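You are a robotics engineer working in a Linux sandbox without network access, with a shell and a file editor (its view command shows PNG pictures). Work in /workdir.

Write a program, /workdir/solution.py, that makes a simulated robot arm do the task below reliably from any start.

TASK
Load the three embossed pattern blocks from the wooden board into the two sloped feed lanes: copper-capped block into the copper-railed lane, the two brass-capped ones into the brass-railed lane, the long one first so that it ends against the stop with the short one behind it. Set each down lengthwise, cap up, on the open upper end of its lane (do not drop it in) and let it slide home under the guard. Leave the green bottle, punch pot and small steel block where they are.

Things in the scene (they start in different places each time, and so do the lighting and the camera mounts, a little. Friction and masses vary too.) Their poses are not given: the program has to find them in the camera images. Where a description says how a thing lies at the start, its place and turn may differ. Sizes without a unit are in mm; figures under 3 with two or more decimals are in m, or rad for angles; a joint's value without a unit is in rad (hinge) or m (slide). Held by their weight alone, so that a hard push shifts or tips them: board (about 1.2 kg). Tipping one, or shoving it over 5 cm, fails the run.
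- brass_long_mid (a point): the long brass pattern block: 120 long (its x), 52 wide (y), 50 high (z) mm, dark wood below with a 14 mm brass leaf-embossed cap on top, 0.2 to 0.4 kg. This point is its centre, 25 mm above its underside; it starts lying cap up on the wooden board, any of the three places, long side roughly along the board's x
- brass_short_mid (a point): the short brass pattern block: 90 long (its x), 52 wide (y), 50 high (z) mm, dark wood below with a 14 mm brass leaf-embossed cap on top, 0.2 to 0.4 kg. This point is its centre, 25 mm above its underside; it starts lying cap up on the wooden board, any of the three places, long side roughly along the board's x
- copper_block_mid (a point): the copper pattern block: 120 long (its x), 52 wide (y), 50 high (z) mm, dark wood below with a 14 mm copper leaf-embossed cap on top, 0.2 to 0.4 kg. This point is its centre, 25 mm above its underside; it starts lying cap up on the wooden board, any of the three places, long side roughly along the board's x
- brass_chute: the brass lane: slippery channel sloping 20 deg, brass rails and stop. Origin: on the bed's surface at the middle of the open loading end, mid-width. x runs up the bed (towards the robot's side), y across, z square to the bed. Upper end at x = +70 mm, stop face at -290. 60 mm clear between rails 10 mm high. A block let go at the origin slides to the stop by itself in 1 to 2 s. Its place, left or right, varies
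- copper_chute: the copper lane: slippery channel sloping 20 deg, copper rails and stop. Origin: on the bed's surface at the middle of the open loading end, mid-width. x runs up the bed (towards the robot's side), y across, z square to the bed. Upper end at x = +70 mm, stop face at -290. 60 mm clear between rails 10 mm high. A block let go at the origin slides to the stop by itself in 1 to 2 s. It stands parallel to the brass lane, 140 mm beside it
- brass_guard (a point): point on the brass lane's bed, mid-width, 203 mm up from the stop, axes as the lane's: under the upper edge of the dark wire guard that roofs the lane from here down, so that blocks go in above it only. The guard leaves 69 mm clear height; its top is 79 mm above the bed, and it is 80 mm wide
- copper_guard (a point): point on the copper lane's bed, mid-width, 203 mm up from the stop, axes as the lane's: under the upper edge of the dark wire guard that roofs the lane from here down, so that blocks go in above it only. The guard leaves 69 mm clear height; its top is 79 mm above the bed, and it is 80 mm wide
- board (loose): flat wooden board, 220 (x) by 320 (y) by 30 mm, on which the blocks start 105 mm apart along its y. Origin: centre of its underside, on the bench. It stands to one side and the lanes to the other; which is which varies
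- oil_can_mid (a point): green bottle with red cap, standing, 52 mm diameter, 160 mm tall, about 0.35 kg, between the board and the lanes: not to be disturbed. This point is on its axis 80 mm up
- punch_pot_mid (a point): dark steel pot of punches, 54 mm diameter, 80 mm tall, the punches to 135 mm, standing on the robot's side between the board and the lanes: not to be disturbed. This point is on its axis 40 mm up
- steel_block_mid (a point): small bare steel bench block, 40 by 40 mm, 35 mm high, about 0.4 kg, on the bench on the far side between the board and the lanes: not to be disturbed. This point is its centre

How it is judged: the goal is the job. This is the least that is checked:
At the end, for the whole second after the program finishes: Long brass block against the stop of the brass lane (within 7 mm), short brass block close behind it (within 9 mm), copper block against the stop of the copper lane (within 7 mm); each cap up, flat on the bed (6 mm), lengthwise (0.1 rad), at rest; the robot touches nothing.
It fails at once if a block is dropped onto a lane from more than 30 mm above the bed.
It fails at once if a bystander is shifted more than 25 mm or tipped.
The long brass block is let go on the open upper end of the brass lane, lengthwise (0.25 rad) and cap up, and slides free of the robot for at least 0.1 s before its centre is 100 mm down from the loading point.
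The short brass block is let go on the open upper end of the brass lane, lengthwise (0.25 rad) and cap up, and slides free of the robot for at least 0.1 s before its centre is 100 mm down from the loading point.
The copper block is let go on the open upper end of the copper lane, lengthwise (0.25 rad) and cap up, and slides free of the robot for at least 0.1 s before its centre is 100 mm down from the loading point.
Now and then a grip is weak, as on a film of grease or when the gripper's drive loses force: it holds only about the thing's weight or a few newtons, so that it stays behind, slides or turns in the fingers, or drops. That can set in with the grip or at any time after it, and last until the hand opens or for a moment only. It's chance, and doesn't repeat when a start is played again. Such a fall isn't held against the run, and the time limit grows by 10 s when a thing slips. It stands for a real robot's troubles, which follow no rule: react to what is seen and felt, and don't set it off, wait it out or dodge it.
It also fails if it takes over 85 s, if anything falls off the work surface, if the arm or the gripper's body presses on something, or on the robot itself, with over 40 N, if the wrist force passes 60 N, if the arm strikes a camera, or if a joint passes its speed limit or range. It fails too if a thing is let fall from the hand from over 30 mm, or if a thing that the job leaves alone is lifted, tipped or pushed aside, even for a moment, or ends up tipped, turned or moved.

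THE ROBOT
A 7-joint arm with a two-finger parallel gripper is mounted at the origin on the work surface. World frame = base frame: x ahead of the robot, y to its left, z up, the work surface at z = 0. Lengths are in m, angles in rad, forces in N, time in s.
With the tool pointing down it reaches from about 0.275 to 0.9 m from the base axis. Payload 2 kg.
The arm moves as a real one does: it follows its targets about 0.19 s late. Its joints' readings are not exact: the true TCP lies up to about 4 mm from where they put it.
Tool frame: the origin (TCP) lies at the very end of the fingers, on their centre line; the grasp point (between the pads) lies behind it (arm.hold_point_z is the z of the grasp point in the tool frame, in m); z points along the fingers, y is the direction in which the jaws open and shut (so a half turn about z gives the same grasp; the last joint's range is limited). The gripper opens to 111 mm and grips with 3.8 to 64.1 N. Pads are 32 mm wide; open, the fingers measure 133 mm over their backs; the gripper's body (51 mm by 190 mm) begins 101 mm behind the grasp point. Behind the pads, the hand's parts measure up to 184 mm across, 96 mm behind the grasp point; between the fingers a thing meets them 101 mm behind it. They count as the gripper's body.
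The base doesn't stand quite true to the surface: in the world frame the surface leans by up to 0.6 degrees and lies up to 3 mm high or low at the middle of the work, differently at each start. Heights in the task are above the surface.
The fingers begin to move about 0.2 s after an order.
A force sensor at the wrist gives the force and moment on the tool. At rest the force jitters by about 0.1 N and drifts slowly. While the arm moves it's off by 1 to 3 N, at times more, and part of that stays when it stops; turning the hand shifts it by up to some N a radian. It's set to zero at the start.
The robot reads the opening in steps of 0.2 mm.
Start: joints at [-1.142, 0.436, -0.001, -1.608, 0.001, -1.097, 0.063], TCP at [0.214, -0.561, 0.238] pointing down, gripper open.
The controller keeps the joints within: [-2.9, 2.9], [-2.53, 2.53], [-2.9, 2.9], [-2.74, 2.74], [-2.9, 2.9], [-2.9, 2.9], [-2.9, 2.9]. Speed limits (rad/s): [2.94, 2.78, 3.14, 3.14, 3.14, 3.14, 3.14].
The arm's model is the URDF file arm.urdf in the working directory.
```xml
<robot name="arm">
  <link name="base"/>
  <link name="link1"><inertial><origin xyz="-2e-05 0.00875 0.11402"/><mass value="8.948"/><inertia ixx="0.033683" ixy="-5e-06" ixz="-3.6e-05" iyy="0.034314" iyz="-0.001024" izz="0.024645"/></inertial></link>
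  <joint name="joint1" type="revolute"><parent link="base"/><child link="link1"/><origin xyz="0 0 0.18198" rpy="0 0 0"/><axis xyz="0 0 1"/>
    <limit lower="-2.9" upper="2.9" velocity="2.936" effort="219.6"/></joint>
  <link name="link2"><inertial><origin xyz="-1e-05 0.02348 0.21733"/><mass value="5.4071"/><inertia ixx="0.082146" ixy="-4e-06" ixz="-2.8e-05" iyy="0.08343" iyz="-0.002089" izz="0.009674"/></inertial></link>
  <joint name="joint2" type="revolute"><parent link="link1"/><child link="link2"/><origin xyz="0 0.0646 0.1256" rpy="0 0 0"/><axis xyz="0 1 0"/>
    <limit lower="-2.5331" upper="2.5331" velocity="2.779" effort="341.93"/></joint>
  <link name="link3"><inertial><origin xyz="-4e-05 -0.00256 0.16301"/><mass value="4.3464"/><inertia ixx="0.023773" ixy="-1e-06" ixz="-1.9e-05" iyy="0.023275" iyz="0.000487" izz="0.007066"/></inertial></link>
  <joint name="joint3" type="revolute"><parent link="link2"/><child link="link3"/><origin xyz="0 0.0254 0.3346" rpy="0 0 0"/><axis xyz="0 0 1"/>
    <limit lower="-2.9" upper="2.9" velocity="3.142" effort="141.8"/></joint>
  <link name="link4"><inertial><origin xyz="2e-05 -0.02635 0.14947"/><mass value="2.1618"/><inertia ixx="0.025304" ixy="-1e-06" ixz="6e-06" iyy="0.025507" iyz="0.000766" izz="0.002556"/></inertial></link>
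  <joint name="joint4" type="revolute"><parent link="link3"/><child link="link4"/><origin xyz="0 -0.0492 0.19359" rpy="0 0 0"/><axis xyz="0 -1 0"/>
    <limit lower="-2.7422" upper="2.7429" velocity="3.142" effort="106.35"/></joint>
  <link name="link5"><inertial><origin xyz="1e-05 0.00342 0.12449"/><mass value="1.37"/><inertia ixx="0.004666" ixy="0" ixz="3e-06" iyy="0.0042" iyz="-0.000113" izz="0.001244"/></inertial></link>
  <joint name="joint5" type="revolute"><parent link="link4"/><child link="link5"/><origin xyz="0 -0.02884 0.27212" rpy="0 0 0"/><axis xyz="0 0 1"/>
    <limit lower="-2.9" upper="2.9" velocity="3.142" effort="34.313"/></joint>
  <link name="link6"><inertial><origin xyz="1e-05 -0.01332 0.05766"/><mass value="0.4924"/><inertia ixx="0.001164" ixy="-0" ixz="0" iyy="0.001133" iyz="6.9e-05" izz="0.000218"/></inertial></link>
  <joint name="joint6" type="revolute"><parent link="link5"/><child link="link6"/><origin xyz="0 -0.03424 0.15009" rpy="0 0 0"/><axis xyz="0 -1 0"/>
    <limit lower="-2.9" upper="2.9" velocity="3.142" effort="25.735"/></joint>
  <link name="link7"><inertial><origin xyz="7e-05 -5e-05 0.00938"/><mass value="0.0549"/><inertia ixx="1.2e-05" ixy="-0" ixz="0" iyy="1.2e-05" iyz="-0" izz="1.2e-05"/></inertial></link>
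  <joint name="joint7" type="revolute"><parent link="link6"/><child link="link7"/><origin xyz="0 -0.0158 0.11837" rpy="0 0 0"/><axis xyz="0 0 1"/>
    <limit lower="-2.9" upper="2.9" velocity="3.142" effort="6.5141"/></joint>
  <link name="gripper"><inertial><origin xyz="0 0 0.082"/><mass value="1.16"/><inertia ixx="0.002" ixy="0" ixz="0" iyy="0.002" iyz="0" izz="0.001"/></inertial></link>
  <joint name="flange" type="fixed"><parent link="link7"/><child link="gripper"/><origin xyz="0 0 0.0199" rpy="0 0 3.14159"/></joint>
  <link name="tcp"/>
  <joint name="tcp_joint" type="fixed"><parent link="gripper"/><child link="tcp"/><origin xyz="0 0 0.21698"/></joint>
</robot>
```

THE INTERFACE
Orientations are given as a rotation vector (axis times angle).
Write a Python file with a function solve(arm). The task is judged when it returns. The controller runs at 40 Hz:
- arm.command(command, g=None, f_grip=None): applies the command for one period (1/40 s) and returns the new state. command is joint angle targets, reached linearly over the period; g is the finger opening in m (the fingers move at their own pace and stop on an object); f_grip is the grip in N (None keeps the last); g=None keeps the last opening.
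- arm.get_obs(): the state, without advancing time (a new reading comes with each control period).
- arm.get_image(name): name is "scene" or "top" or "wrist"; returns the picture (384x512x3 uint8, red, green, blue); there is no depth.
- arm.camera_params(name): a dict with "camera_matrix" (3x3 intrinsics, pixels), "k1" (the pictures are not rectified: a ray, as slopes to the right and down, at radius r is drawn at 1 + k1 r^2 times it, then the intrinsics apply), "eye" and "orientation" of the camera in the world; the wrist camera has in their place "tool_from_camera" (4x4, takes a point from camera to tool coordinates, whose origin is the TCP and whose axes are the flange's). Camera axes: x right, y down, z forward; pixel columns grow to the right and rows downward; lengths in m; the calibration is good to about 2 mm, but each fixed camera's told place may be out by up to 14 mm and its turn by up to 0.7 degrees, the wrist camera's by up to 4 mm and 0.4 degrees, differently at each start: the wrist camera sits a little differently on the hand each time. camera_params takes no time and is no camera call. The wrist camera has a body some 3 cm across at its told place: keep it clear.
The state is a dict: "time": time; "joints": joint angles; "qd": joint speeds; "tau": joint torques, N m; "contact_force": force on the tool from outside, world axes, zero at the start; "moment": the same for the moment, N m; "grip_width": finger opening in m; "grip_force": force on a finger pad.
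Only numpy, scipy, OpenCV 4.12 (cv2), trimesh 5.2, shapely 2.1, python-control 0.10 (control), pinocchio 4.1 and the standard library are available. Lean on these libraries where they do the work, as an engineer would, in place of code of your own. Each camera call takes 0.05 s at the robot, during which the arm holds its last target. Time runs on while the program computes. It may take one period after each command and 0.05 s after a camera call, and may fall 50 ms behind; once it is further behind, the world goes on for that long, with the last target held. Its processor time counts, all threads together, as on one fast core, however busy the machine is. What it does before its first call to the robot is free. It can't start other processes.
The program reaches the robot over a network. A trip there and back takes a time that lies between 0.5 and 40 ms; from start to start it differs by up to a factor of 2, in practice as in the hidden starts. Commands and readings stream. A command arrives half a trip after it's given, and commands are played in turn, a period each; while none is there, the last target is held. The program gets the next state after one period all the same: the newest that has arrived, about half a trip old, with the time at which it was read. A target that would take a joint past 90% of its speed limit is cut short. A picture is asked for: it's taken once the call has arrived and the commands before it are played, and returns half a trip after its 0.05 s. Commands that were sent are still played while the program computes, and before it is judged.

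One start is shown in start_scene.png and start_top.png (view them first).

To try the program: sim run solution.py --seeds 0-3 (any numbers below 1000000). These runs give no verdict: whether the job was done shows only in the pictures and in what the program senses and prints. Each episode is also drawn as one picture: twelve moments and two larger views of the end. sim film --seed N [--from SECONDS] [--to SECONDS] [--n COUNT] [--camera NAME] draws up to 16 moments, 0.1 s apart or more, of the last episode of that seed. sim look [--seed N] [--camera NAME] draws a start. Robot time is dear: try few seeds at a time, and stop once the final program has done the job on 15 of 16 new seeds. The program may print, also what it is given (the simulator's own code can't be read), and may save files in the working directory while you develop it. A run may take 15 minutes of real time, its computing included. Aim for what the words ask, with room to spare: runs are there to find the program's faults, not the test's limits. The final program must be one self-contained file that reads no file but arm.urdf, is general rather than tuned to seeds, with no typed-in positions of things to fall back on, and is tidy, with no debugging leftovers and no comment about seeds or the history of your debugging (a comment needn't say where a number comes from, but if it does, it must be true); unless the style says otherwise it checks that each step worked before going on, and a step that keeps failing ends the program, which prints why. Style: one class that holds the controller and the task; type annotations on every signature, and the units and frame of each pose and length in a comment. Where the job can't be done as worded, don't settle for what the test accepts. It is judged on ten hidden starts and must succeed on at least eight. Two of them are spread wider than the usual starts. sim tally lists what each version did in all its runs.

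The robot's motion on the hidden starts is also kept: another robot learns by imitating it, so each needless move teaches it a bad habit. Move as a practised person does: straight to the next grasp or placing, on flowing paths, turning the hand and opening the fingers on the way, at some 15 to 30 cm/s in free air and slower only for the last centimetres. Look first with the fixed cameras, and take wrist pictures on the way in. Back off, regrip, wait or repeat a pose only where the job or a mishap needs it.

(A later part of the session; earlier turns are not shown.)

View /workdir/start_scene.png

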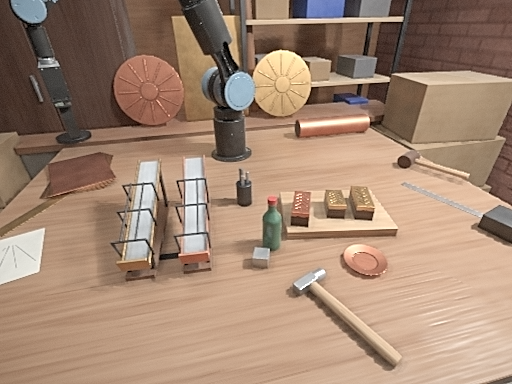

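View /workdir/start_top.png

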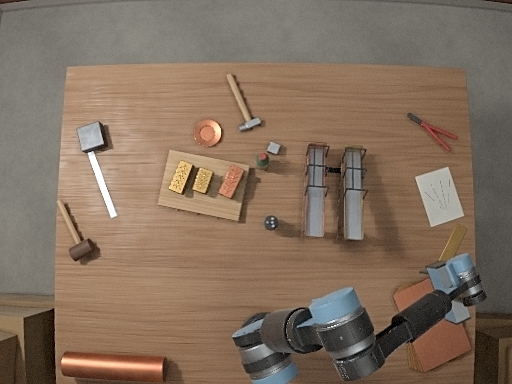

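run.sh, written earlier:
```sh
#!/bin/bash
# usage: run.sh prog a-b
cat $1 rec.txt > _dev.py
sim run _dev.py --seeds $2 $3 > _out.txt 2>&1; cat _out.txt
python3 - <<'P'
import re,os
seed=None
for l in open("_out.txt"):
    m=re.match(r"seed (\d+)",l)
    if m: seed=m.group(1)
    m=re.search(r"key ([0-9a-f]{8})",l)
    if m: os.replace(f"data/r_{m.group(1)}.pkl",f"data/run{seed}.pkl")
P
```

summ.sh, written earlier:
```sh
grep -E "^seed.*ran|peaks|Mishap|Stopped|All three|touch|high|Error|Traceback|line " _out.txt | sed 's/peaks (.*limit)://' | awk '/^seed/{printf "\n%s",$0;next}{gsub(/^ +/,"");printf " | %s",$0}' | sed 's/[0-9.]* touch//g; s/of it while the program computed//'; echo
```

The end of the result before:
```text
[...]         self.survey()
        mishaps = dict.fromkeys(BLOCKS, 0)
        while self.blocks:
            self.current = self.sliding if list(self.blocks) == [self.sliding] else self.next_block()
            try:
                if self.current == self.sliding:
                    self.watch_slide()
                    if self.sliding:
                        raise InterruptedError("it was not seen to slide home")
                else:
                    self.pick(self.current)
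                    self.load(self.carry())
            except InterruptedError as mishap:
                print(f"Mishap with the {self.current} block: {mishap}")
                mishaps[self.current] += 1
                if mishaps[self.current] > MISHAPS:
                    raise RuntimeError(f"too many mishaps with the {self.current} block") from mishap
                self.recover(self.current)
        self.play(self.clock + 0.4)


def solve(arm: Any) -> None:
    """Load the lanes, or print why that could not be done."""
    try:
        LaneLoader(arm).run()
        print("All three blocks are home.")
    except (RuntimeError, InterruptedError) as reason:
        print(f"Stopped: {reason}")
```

```bash
cd /workdir && cat -n solution.py | sed -n 1,480p
```

```bash
cd /workdir && cat -n solution.py | sed -n 480,940p; cat summ.sh run.sh ed.py
```

```text
     1	"""Load three pattern blocks from a board into two sloped feed lanes.
     2	
     3	Lengths are in m, angles in rad, forces in N and times in s. A pose is the vector
     4	(x, y, z, yaw, pitch, roll); a frame is the same as a 4x4 matrix. The frames are:
     5	  world  the robot's base: x ahead, y left, z up
     6	  hand   at the TCP: x towards the wrist camera, y along the jaws, z back up the fingers
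     7	  block  at a block's centre: x along it, z out of its cap
     8	  lanes  on the beds' plane midway between the two loading points: x down the beds, z square to them
     9	"""
    10	from __future__ import annotations
    11	
    12	from collections import deque
    13	from itertools import product
    14	from types import SimpleNamespace
    15	from typing import Any, Callable, Sequence
    16	
    17	import cv2
    18	import numpy as np
    19	import pinocchio as pin
    20	from scipy.optimize import least_squares
    21	
    22	Array = np.ndarray
    23	View = SimpleNamespace  # a picture with its camera: see make_view
    24	
    25	# The robot.
    26	PERIOD = 0.025  # s
    27	PICTURE_AGE = 0.062  # s by which a picture is typically older than the state that follows it
    28	HAND_FROM_TOOL = np.diag([1.0, -1.0, -1.0, 1.0])
    29	FINGER = np.array([0.032, 0.011, 0.1075])  # m, a finger's size along the hand's x, y, z
    30	BODY = np.array([0.051, 0.190, 0.100])  # m, the gripper body's size along the hand's x, y, z
    31	WRIST_HEIGHT = 0.355  # m of the wrist joint along the hand's z
    32	WRIST_RANGE = (0.32, 0.85)  # m from the base axis within which the wrist has room to tilt the hand
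    33	
    34	# The things.
    35	BLOCKS = {"long brass": ("brass", 0.120), "short brass": ("brass", 0.090), "copper": ("copper", 0.120)}  # metal, m long
    36	BLOCK_WIDTH, BLOCK_HEIGHT, CAP_HEIGHT = 0.052, 0.050, 0.014  # m
    37	BOARD_HEIGHT = 0.030  # m
    38	SLOPE = np.radians(20)
    39	LANE_SPACING, LANE_WIDTH, RAIL_HEIGHT = 0.140, 0.060, 0.010  # m
    40	LANE_TOP, GUARD_START, LANE_STOP = -0.070, 0.087, 0.290  # m along the lanes' x
    41	GUARD_WIDTH, GUARD_HEIGHT = 0.080, 0.079  # m
    42	STAND_HEIGHT = 0.146  # m of the loading points above the bench; every wrist picture refines it
    43	BOTTLE_HEIGHT, POT_HEIGHT = 0.160, 0.080  # m
    44	SEARCH_AREA = (0.22, 0.95, -0.62, 0.62)  # m, world x and y limits of the bench within reach
    45	
    46	# The motion.
    47	SPEED, TURN_RATE, RAMP = 0.28, 1.1, 0.5  # m/s, rad/s, s to reach them
    48	CREEP, OVERTRAVEL = 0.02, 0.009  # m/s when feeling for a surface, m by which it may lie lower
    49	TRAVEL_HEIGHT = 0.23  # m, world z of the empty hand's TCP in transit
    50	CARRY_HEIGHT = 0.25  # m, world z of the TCP with a block
    51	TIP_HEIGHT = 0.018  # m of the fingertips above a held block's underside, to clear the rails
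    52	OPENINGS = (0.080, 0.072, 0.065)  # m, the usual one and narrower ones for tight places
    53	GRIP, HARD_GRIP = 30.0, 60.0  # N
    54	FORCE_LIMIT = 38.0  # N on the wrist at which any move is broken off
    55	MISHAPS = 4  # with one block, before giving up
    56	
    57	
    58	# ---------------------------------------------------------------- geometry
    59	
    60	def frame(pose: Sequence[float]) -> Array:
    61	    """The frame of a pose, in the same parent frame."""
    62	    matrix = np.eye(4)
    63	    matrix[:3, :3] = pin.rpy.rpyToMatrix(pose[5], pose[4], pose[3])
    64	    matrix[:3, 3] = pose[:3]
    65	    return matrix
    66	
    67	
    68	def pose_of(matrix: Array) -> Array:
    69	    """The pose of a frame, in the same parent frame."""
    70	    return np.r_[matrix[:3, 3], pin.rpy.matrixToRpy(matrix[:3, :3])[::-1]]
    71	
    72	
    73	def shifted(x: float = 0.0, y: float = 0.0, z: float = 0.0, pitch: float = 0.0) -> Array:
    74	    """A frame moved by x, y, z (m) and pitched (rad) in its parent."""
    75	    return frame([x, y, z, 0.0, pitch, 0.0])
    76	
    77	
    78	def apply(matrix: Array, points: Array) -> Array:
    79	    """Points (m) of a frame, expressed in its parent."""
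    80	    return points @ matrix[:3, :3].T + matrix[:3, 3]
    81	
    82	
    83	def corners(size: Sequence[float]) -> Array:
    84	    """The corners (m) of a box about its centre."""
    85	    return np.array(list(product((-0.5, 0.5), repeat=3))) * size
    86	
    87	
    88	def lattice(xs: Sequence[float], ys: Sequence[float], zs: Sequence[float]) -> Array:
    89	    """All points (m) with the given coordinates, as an array of shape (x, y, z, 3)."""
    90	    return np.stack(np.meshgrid(xs, ys, zs, indexing="ij"), axis=-1)
    91	
    92	
    93	def block_size(name: str) -> Array:
    94	    """A block's size (m) along its own axes."""
    95	    return np.array([BLOCKS[name][1], BLOCK_WIDTH, BLOCK_HEIGHT])
    96	
    97	
    98	def hand_boxes(opening: float) -> list[tuple[Array, Array]]:
    99	    """Centre and size (m, hand frame) of both fingers and the body at an opening (m)."""
   100	    boxes = [(np.array([0.0, side * (opening + FINGER[1]) / 2, FINGER[2] / 2]), FINGER) for side in (-1, 1)]
   101	    return boxes + [(np.array([0.0, 0.0, FINGER[2] + BODY[2] / 2]), BODY)]
   102	
   103	
   104	def progress(elapsed: float, duration: float, ramp: float) -> float:
   105	    """The share of a move that is done; its speed rises and falls in half cosines of `ramp` s."""
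   106	    def covered(time: float) -> float:
   107	        if time >= ramp:
   108	            return time - ramp / 2
   109	        return max(time / 2 - ramp / (2 * np.pi) * np.sin(np.pi * time / ramp), 0.0) if time > 0 else 0.0
   110	    return (covered(elapsed) - covered(elapsed - duration + ramp)) / (duration - ramp)
   111	
   112	
   113	# ---------------------------------------------------------------- vision
   114	
   115	def make_view(image: Array, camera: dict[str, Any], world_from_camera: Array) -> View:
   116	    """A picture with its lens and frame; `clear` is zero where the hand or its load is in the way."""
   117	    return View(image=image.astype(np.float32), matrix=camera["camera_matrix"], k1=camera["k1"],
   118	                frame=world_from_camera, from_world=np.linalg.inv(world_from_camera),
   119	                clear=np.ones(image.shape[:2], np.float32))
   120	
   121	
   122	def rebased(view: View, parent: Array) -> View:
   123	    """The same picture, with a frame (world) standing in for the world."""
   124	    return View(**{**vars(view), "frame": np.linalg.inv(parent) @ view.frame, "from_world": view.from_world @ parent})
   125	
   126	
   127	def pixels(view: View, points: Array) -> Array:
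   128	    """Where points (m, camera frame) are drawn."""
   129	    slopes = points[..., :2] / np.maximum(points[..., 2:], 0.01)
   130	    radius2 = np.minimum((slopes ** 2).sum(-1, keepdims=True), 1.5)
   131	    return slopes * (1 + view.k1 * radius2) * view.matrix[0, 0] + view.matrix[:2, 2]
   132	
   133	
   134	def sample(image: Array, where: Array) -> Array:
   135	    """The image at a 2-D array of pixel places; zero outside it."""
   136	    return cv2.remap(image, where.astype(np.float32), None, cv2.INTER_LINEAR)
   137	
   138	
   139	def hide(view: View, points: Array) -> None:
   140	    """Mark the hull of points (m, world) as being in the way."""
   141	    hull = cv2.convexHull(pixels(view, apply(view.from_world, points.reshape(-1, 3))).astype(np.int32))
   142	    cv2.fillConvexPoly(view.clear, hull, 0)
   143	
   144	
   145	def tints(view: View, points: Array) -> dict[str, Array]:
   146	    """How much each of a 2-D array of points (m, world) looks like each material, from 0 to 1.
   147	
   148	    The colours are log ratios, which shade does not change, taken against the bench's.
   149	    """
   150	    where = pixels(view, apply(view.from_world, points))
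   151	    red, green, blue = np.moveaxis(np.log(sample(view.image, where) + 4), -1, 0)
   152	    seen = (sample(view.clear, where) > 0.99).astype(np.float32)
   153	    bench = np.log(view.image[100:280:6, 100:412:6].reshape(-1, 3) + 4)
   154	    redness = red - green - np.median(bench[:, 0] - bench[:, 1])
   155	    yellowness = green - blue - np.median(bench[:, 1] - bench[:, 2])
   156	    dark = np.clip((np.median(bench[:, 1]) - green - 0.3) / 0.4, 0, 1)
   157	    raw = {"brass": np.minimum((yellowness - 0.5 * redness - 0.06) / 0.2, 1 - dark),
   158	           "copper": np.minimum(np.minimum(redness - 0.04, yellowness + 0.2) / 0.16, 1 - dark),
   159	           "brass hue": (yellowness - 0.5 * redness + 0.06) / 0.2,
   160	           "copper hue": np.minimum(redness + 0.04, yellowness + 0.2) / 0.16,
   161	           "grey": -(redness + yellowness + 0.1) / 0.25,
   162	           "red": (redness - 0.12) / 0.25,
   163	           "green": np.minimum(-redness - 0.1, yellowness - redness - 0.1) / 0.15,
   164	           "dark steel": np.minimum(-(redness + yellowness + 0.1) / 0.25, 0.5 + dark)}
   165	    return {"seen": seen, "hue": yellowness - redness,
   166	            **{key: np.clip(value, 0, 1) * seen for key, value in raw.items()}}
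   167	
   168	
   169	def around(pose: Array, reach: float) -> Array:
   170	    """The x and y limits (m) of a square that reaches `reach` m from a pose."""
   171	    return np.repeat(pose[:2], 2) + reach * np.array([-1, 1, -1, 1])
   172	
   173	
   174	def plan_points(area: Sequence[float], height: float, cell: float) -> Array:
   175	    """A level grid of points (m, world) over an area (x and y limits), `cell` m apart."""
   176	    return lattice(np.arange(area[0], area[1], cell), np.arange(area[2], area[3], cell), [height])[:, :, 0]
   177	
   178	
   179	def match_rectangles(view: View, material: str, area: Sequence[float], height: float, cell: float,
   180	                     size: Sequence[float], yaws: Sequence[float],
   181	                     offsets: Sequence[float] = (0.0,)) -> tuple[Array, float]:
   182	    """Best pose (world) of level rectangles of a material that lie side by side at `offsets` (m).
   183	
   184	    They are `size` m long and wide, `height` m up and centred within `area` (world x and y limits).
   185	    The score is the mean tint inside them less that in a band around them.
   186	    """
   187	    band = 0.014
   188	    reach = int((np.hypot(size[0] / 2, size[1] / 2 + max(offsets)) + band) / cell) + 1
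   189	    points = plan_points(area + reach * cell * np.array([-1, 1, -1, 1]), height, cell)
   190	    tint = tints(view, points)[material]
   191	    x, y = np.mgrid[-reach:reach + 1, -reach:reach + 1] * cell
   192	    best = (np.zeros(6), -np.inf)
   193	    for yaw in yaws:
   194	        along, across = x * np.cos(yaw) + y * np.sin(yaw), y * np.cos(yaw) - x * np.sin(yaw)
   195	        outside = np.min([np.maximum(abs(along) - size[0] / 2, abs(across - offset) - size[1] / 2)
   196	                          for offset in offsets], axis=0)
   197	        inner = np.clip(0.5 - outside / cell, 0, 1)
   198	        ring = np.clip(0.5 - (outside - band) / cell, 0, 1) - inner
   199	        kernel = (inner / inner.sum() - ring / ring.sum()).astype(np.float32)
   200	        _, score, _, (column, row) = cv2.minMaxLoc(cv2.matchTemplate(tint, kernel, cv2.TM_CCORR))
   201	        if score > best[1]:
   202	            best = (np.r_[points[row + reach, column + reach], yaw, 0.0, 0.0], score)
   203	    return best
   204	
   205	
   206	def match_cap(view: View, name: str, near: Array, reach: float, yaws: Sequence[float]) -> tuple[Array, float]:
   207	    """Best pose (world) and score of a cap-up block within `reach` m of a pose, at that pose's height."""
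   208	    pose, score = match_rectangles(view, BLOCKS[name][0], around(near, reach), near[2] + BLOCK_HEIGHT / 2,
   209	                                   0.003 if reach < 0.1 else 0.005, block_size(name)[:2], yaws)
   210	    pose[2] = near[2]
   211	    return pose, score
   212	
   213	
   214	def edge(start: Sequence[float], end: Sequence[float], inward: Sequence[float], count: int,
   215	         blur: float = 0.0) -> Array:
   216	    """Rows of (point, direction, inward direction, extra pixel noise) along a model's edge (m)."""
   217	    points = np.linspace(start, end, count)
   218	    along = (points[-1] - points[0]) / np.linalg.norm(points[-1] - points[0])
   219	    return np.hstack([points, np.tile([*along, *inward, blur], (count, 1))])
   220	
   221	
   222	def fit_edges(view: View, edges: Array, place: Callable[[Array], Array], guess: Array, spread: Array,
   223	              contrast: Callable[[Array], Array], reaches: Sequence[int]) -> tuple[Array, float]:
   224	    """Refine a pose so that a model's edges lie on the picture's.
   225	
   226	    `place` gives the model's frame in the camera's for a pose, `spread` is the doubt in the guess,
   227	    `contrast` rates the colour's inward slope, and each reach (pixels) is one round of searching.
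   228	    Returns the pose and the share of the visible edge points that agree with it.
   229	    """
   230	    def misfit(step: Array) -> Array:
   231	        drawn = pixels(view, apply(place(guess + step * spread), points))
   232	        return ((drawn - found) * normals).sum(1) / noise
   233	
   234	    def residuals(step: Array) -> Array:
   235	        miss = misfit(step)
   236	        return np.r_[np.sign(miss) * np.sqrt(np.log1p(miss ** 2)), step]
   237	
   238	    best, agreement = np.zeros(len(guess)), 0.0
   239	    for reach in reaches:
   240	        to_camera = place(guess + best * spread)
   241	        at, along, inward = (pixels(view, apply(to_camera, edges[:, :3] + 1e-3 * nudge))
   242	                             for nudge in (0.0, edges[:, 3:6], edges[:, 6:9]))
   243	        along = (along - at) / (np.linalg.norm(along - at, axis=1, keepdims=True) + 1e-12)
   244	        normals = along[:, ::-1] * [1, -1]
   245	        normals *= np.sign((normals * (inward - at)).sum(1, keepdims=True))
   246	        offsets = np.arange(-reach - 2, reach + 3)
   247	        scan = at[:, None] + offsets[:, None] * normals[:, None]
   248	        clear = sample(view.clear, scan) > 0.99
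   249	        colours = sum(sample(view.image, scan + side * along[:, None]) for side in (-1, 0, 1)) / 3
   250	        strength = contrast((colours[:, 2:] - colours[:, :-2]) / 2) * (clear[:, 2:] & clear[:, :-2])
   251	        peak = (strength[:, 1:-1] * (1 - 0.4 * (offsets[2:-2] / reach) ** 2)).argmax(1) + 1
   252	        before, top, after = (strength[np.arange(len(peak)), peak + k] for k in (-1, 0, 1))
   253	        seen = clear[:, reach:reach + 5].all(1)
   254	        use = seen & (top > 2.5) & (top >= np.maximum(before, after))
   255	        if use.sum() < 12:
   256	            return guess, 0.0
   257	        shift = offsets[peak + 1] + 0.5 * (after - before) / np.maximum(2 * top - before - after, 1e-6)
   258	        points, found, normals = edges[use, :3], (at + shift[:, None] * normals)[use], normals[use]
   259	        noise = max(0.6, reach / 5) + edges[use, 9]
   260	        best = least_squares(residuals, best, method="lm", xtol=1e-2, ftol=1e-2, x_scale=1.0).x
   261	        agreement = (np.abs(misfit(best)) < 2).sum() / seen.sum()
   262	    return guess + best * spread, agreement
   263	
   264	
   265	def hand_edges(opening: float) -> Array:
   266	    """The outline (m, hand frame) of the fingers and the body as the wrist camera sees it."""
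   267	    edges = [edge((0.019, -0.020, 0.1125), (0.019, 0.033, 0.1125), (-1, 0, 0), 12)]
   268	    for side in (-1, 1):
   269	        back = opening / 2 + np.array([0.0097, 0.01145, 0.004, 0.007])
   270	        edges += [edge((0.0146, side * back[0], 0.004), (0.0146, side * back[1], 0.075), (0, -side, 0), 24),
   271	                  edge((0.0146, side * back[2], 0.0), (0.0146, side * back[3], 0.0), (0, 0, 1), 6)]
   272	    return np.vstack(edges)
   273	
   274	
   275	def cap_edges(name: str) -> Array:
   276	    """The outline (m, block frame) of a cap's top face, whose edges are rounded."""
   277	    x, y, z = block_size(name) / 2 - 0.0008
   278	    return np.vstack([edges for side in (-1, 1) for edges in (
   279	        edge((0.004 - x, side * y, z), (x - 0.004, side * y, z), (0, -side, 0), 24, 0.2),
   280	        edge((side * x, 0.004 - y, z), (side * x, y - 0.004, z), (-side, 0, 0), 14, 0.2))])
   281	
   282	
   283	def fit_cap(view: View, name: str, guess: Array, spread: Sequence[float], brightness: float,
   284	            reaches: Sequence[int]) -> tuple[Array, float]:
   285	    """Refine a block's pose (world) on its cap's outline.
   286	
   287	    The outline is a step up in the metal's colour plus, with the weight `brightness`, any step in brightness.
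   288	    """
   289	    metal = np.array([0.0, 1.0, -1.2] if BLOCKS[name][0] == "brass" else [1.0, -1.15, 0.0], np.float32)
   290	    return fit_edges(view, cap_edges(name), lambda pose: view.from_world @ frame(pose), guess, np.array(spread),
   291	                     lambda slope: slope @ metal + brightness * np.abs(slope[..., 1]), reaches)
   292	
   293	
   294	def relief(view: View) -> Array:
   295	    """The fine detail in a wrist picture of the cap between the fingers, as a unit vector."""
   296	    points = lattice(np.arange(-0.025, 0.035, 0.0006), np.arange(-0.018, 0.018, 0.0006), [BLOCK_HEIGHT - TIP_HEIGHT])
   297	    patch = sample(view.image, pixels(view, apply(view.from_world @ view.hand, points[:, :, 0])))[..., 0]
   298	    detail = np.abs(patch - cv2.GaussianBlur(patch, (0, 0), 2))
   299	    detail = cv2.GaussianBlur(detail, (0, 0), 1) - cv2.GaussianBlur(detail, (0, 0), 5)
   300	    return detail.ravel() / (np.linalg.norm(detail) + 1e-9)
   301	
   302	
   303	def fit_lanes(view: View, guess: Array, spread: Array, free: Sequence[float],
   304	              reaches: Sequence[int]) -> tuple[Array, float]:
   305	    """Refine the lanes' pose (world) on the beds' borders; right and left bed are bare up to x = `free` (m)."""
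   306	    eye = apply(np.linalg.inv(frame(guess)), view.frame[:3, 3])
   307	    edges = []
   308	    for middle, end in zip((-LANE_SPACING / 2, LANE_SPACING / 2), free):
   309	        edges.append(edge((LANE_TOP, middle - 0.018, 0), (LANE_TOP, middle + 0.018, 0), (1, 0, 0), 8))
   310	        for side in (-1, 1):
   311	            y = middle + side * LANE_WIDTH / 2
   312	            # Where a rail's inner wall shows, the border lies somewhere on that wall.
   313	            wall = max(side * (y - eye[1]), 0.0) * RAIL_HEIGHT * view.matrix[0, 0] / eye[2] ** 2
   314	            z = RAIL_HEIGHT / 2 if wall else RAIL_HEIGHT
   315	            edges.append(edge((LANE_TOP + 0.008, y, z), (end - 0.025, y, z), (0, -side, 0), 36, wall / 2))
   316	    return fit_edges(view, np.vstack(edges), lambda pose: view.from_world @ frame(pose), guess, spread,
   317	                     lambda slope: slope[..., 2] - slope[..., 0], reaches)
   318	
   319	
   320	def bed_border(view: View, lanes: Array, ys: Sequence[float], near: float, sign: float) -> tuple[float, float]:
   321	    """The lanes' x (m), within 60 mm of `near`, at which the bare beds at `ys` (m) begin (sign +1) or
   322	    end (sign -1), and the size of that step in greyness. `lanes` is their pose (world)."""
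   323	    xs = near + np.linspace(-0.06, 0.06, 61)
   324	    points = lattice(xs, np.add.outer(ys, np.linspace(-0.02, 0.02, 11)).ravel(), [0.0])[:, :, 0]
   325	    grey = sign * tints(view, apply(frame(lanes), points))["grey"].mean(1)
   326	    split = np.cumsum(grey - grey.mean())[:-1].argmin() + 1
   327	    return xs[split - 1:split + 1].mean(), grey[split:].mean() - grey[:split].mean()
   328	
   329	
   330	# ---------------------------------------------------------------- the robot and its job
   331	
   332	class LaneLoader:
   333	    """Finds the blocks and the lanes, and loads the blocks one by one.
   334	
   335	    A mishap that may be put right raises InterruptedError; one that ends the job raises RuntimeError.
   336	    """
   337	
   338	    def __init__(self, arm: Any) -> None:
   339	        self.arm = arm
   340	        self.model = pin.buildModelFromUrdf("arm.urdf")
   341	        self.data = self.model.createData()
   342	        self.tcp = self.model.getFrameId("tcp")
   343	        self.cameras = {name: arm.camera_params(name) for name in ("top", "wrist")}
   344	        self.hand_from_camera = HAND_FROM_TOOL @ self.cameras["wrist"]["tool_from_camera"]
   345	
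   346	        self.state = arm.get_obs()
   347	        self.history = deque([self.state], maxlen=40)
   348	        self.joints = np.array(self.state["joints"])  # rad, the last joint target
   349	        self.opening = self.state["grip_width"]  # m, the ordered finger opening
   350	        self.grip = GRIP  # N, the ordered grip
   351	        self.clock = 0.0  # s of motion played
   352	        self.goal = pose_of(self.hand_at(self.joints))  # world pose of the hand once all moves are done
   353	        self.moves: list[tuple[float, float, float, Array]] = []  # start, duration, ramp (s), change of pose
   354	        self.set_off = 0.0  # clock time from which the hand may travel sideways
   355	        self.backing_off = 0.0  # clock time until which a force already met is not reported again
   356	
   357	        self.blocks: dict[str, Array] = {}  # world poses of the blocks not yet seen to be home
   358	        self.current = ""  # the block being dealt with
   359	        self.lanes = np.zeros(6)  # world pose of the lanes
   360	        self.lanes_from_top = np.zeros(6)  # the same as the top camera has it
   361	        self.lanes_seen = False  # whether the wrist camera has refined self.lanes
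   362	        self.lane_y: dict[str, float] = {}  # m, each metal's lane along the lanes' y
   363	        self.free = {"brass": LANE_STOP, "copper": LANE_STOP}  # m, lanes' x at which each bare bed ends
   364	        self.bystanders = np.zeros((0, 3))  # m, world points on the bottle and the pot
   365	        self.registered = False  # whether the top camera's offset has been taken out
   366	        self.held: str | None = None
   367	        self.in_hand = np.zeros(6)  # pose of the held block in the hand frame
   368	        self.pattern = np.zeros(0)  # its cap's relief as it looked in that pose
   369	        self.sliding: str | None = None  # the block that has been let go but not yet seen to be home
   370	
   371	    # ------------------------------------------------------------ controller
   372	
   373	    def hand_at(self, joints: Array) -> Array:
   374	        """The hand's frame in the world."""
   375	        pin.framesForwardKinematics(self.model, self.data, joints)
   376	        return self.data.oMf[self.tcp].homogeneous @ HAND_FROM_TOOL
   377	
   378	    def hand(self) -> Array:
   379	        """The hand's pose (world) by the last reading."""
   380	        pose = pose_of(self.hand_at(self.state["joints"]))
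   381	        pose[3] -= 2 * np.pi * np.round((pose[3] - self.goal[3]) / (2 * np.pi))
   382	        return pose
   383	
   384	    def solve_joints(self, pose: Array) -> Array:
   385	        """The next joint target towards a hand pose (world).
   386	
   387	        The spare joint keeps the elbow upright, the wrist from flipping and the step small.
   388	        """
   389	        goal, joints = frame(pose), self.joints.copy()
   390	        posture, inertia = np.array([0.0, 0.0, 1.0, 0.0, 0.4, 0.0, 0.0]), 4.0
   391	        weights = posture + inertia
   392	        for _ in range(3):
   393	            now = self.hand_at(joints)
   394	            error = np.r_[goal[:3, 3] - now[:3, 3], pin.log3(goal[:3, :3] @ now[:3, :3].T)]
   395	            jacobian = pin.computeFrameJacobian(self.model, self.data, joints, self.tcp, pin.LOCAL_WORLD_ALIGNED)
   396	            wish = inertia * self.joints / weights - joints
   397	            gram = jacobian / weights @ jacobian.T + 1e-6 * np.eye(6)
   398	            joints += wish + jacobian.T @ np.linalg.solve(gram, error - jacobian @ wish) / weights
   399	        if np.linalg.norm(error[:3]) > 0.01 or np.any(np.abs(joints) > self.model.upperPositionLimit - 0.03):
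   400	            raise RuntimeError(f"the hand cannot reach {pose.round(3)}")
   401	        step = joints - self.joints
   402	        return self.joints + step / max(np.abs(step / self.model.velocityLimit).max() / (0.8 * PERIOD), 1.0)
   403	
   404	    def move(self, goal: Array, speed: float = SPEED, ramp: float = RAMP, start: float = 0.0) -> float:
   405	        """Add a straight move to a hand pose (world), from now or a later clock time.
   406	
   407	        Moves that overlap in time add up, which rounds the corners. Returns the clock time at which
   408	        this one begins to slow down.
   409	        """
   410	        change = goal - self.goal
   411	        cruise = max(np.linalg.norm(change[:3]) / speed, np.abs(change[3:]).max() / TURN_RATE, ramp)
   412	        start = max(start, self.clock)
   413	        self.moves.append((start, cruise + ramp, ramp, change))
   414	        self.goal = goal.copy()
   415	        return start + cruise
   416	
   417	    def rise(self, height: float, ramp: float = RAMP) -> float:
   418	        """Add a move straight up to at least a world z (m). Returns when it begins to slow down."""
   419	        return self.move(np.r_[self.goal[:2], max(height, self.goal[2]), self.goal[3:]], ramp=ramp)
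   420	
   421	    def target(self, clock: float) -> Array:
   422	        """The hand pose (world) that is due at a clock time."""
   423	        return self.goal - sum((1 - progress(clock - start, duration, ramp)) * change
   424	                               for start, duration, ramp, change in self.moves)
   425	
   426	    def tick(self, step: float = PERIOD) -> None:
   427	        """Play one control period, which advances the moves by `step` s, and watch for mishaps."""
   428	        self.clock += step
   429	        self.moves = [move for move in self.moves if self.clock < move[0] + move[1]]
   430	        self.joints = self.solve_joints(self.target(self.clock))
   431	        self.state = self.arm.command(self.joints, g=self.opening, f_grip=self.grip)
   432	        self.history.append(self.state)
   433	        if self.held and self.weak_grip():
   434	            self.grip = HARD_GRIP
   435	        if self.clock > self.backing_off and np.linalg.norm(self.state["contact_force"]) > FORCE_LIMIT:
   436	            self.halt()
   437	            raise InterruptedError("the hand met something")
   438	        if self.held and not self.holding():
   439	            raise InterruptedError("it slipped out of the hand")
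   440	
   441	    def play(self, until: float | None = None) -> None:
   442	        """Play up to a clock time, or until all moves are done."""
   443	        while self.moves if until is None else self.clock < until:
   444	            self.tick()
   445	
   446	    def play_until(self, done: Callable[[], bool], timeout: float) -> bool:
   447	        """Play until a condition holds, for at most `timeout` s. Returns whether it came to hold."""
   448	        end = self.clock + timeout
   449	        while self.clock < end and not done():
   450	            self.tick()
   451	        return done()
   452	
   453	    def halt(self) -> None:
   454	        """Drop all moves and hold the hand where it is."""
   455	        self.goal, self.moves = self.hand(), []
   456	        self.backing_off = self.clock + 0.8
   457	
   458	    def brake(self) -> None:
   459	        """Drop all moves and come smoothly to rest."""
   460	        ramp, now = 0.3, self.target(self.clock)
   461	        change = (self.target(self.clock + PERIOD) - now) / PERIOD * ramp
   462	        self.goal, self.moves = now + change / 2, [(self.clock - ramp, 2 * ramp, ramp, change)]
   463	
   464	    def holding(self) -> bool:
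   465	        """Whether the fingers stand a block's width apart."""
   466	        return abs(self.state["grip_width"] - BLOCK_WIDTH) < 0.006
   467	
   468	    def weak_grip(self, readings: int = 1) -> bool:
   469	        """Whether the pads have pressed well short of the usual grip in the last readings."""
   470	        return all(state["grip_force"] < 0.85 * GRIP for state in list(self.history)[-readings:])
   471	
   472	    def feel_down(self, goal: Array, normal: Array, start: float) -> float:
   473	        """Creep to just past a hand pose (world) against a direction (world), from a clock time, and stop at
   474	        the first touch. Returns how far above the pose (m) that was."""
   475	        def height() -> float:
   476	            return (self.hand() - goal)[:3] @ normal
   477	
   478	        def touching() -> bool:
   479	            pushes = [state["contact_force"] @ normal for state in list(self.history)[-16:]]
   480	            speed = np.linalg.norm((self.target(self.clock + PERIOD) - self.target(self.clock))[:3]) / PERIOD
```

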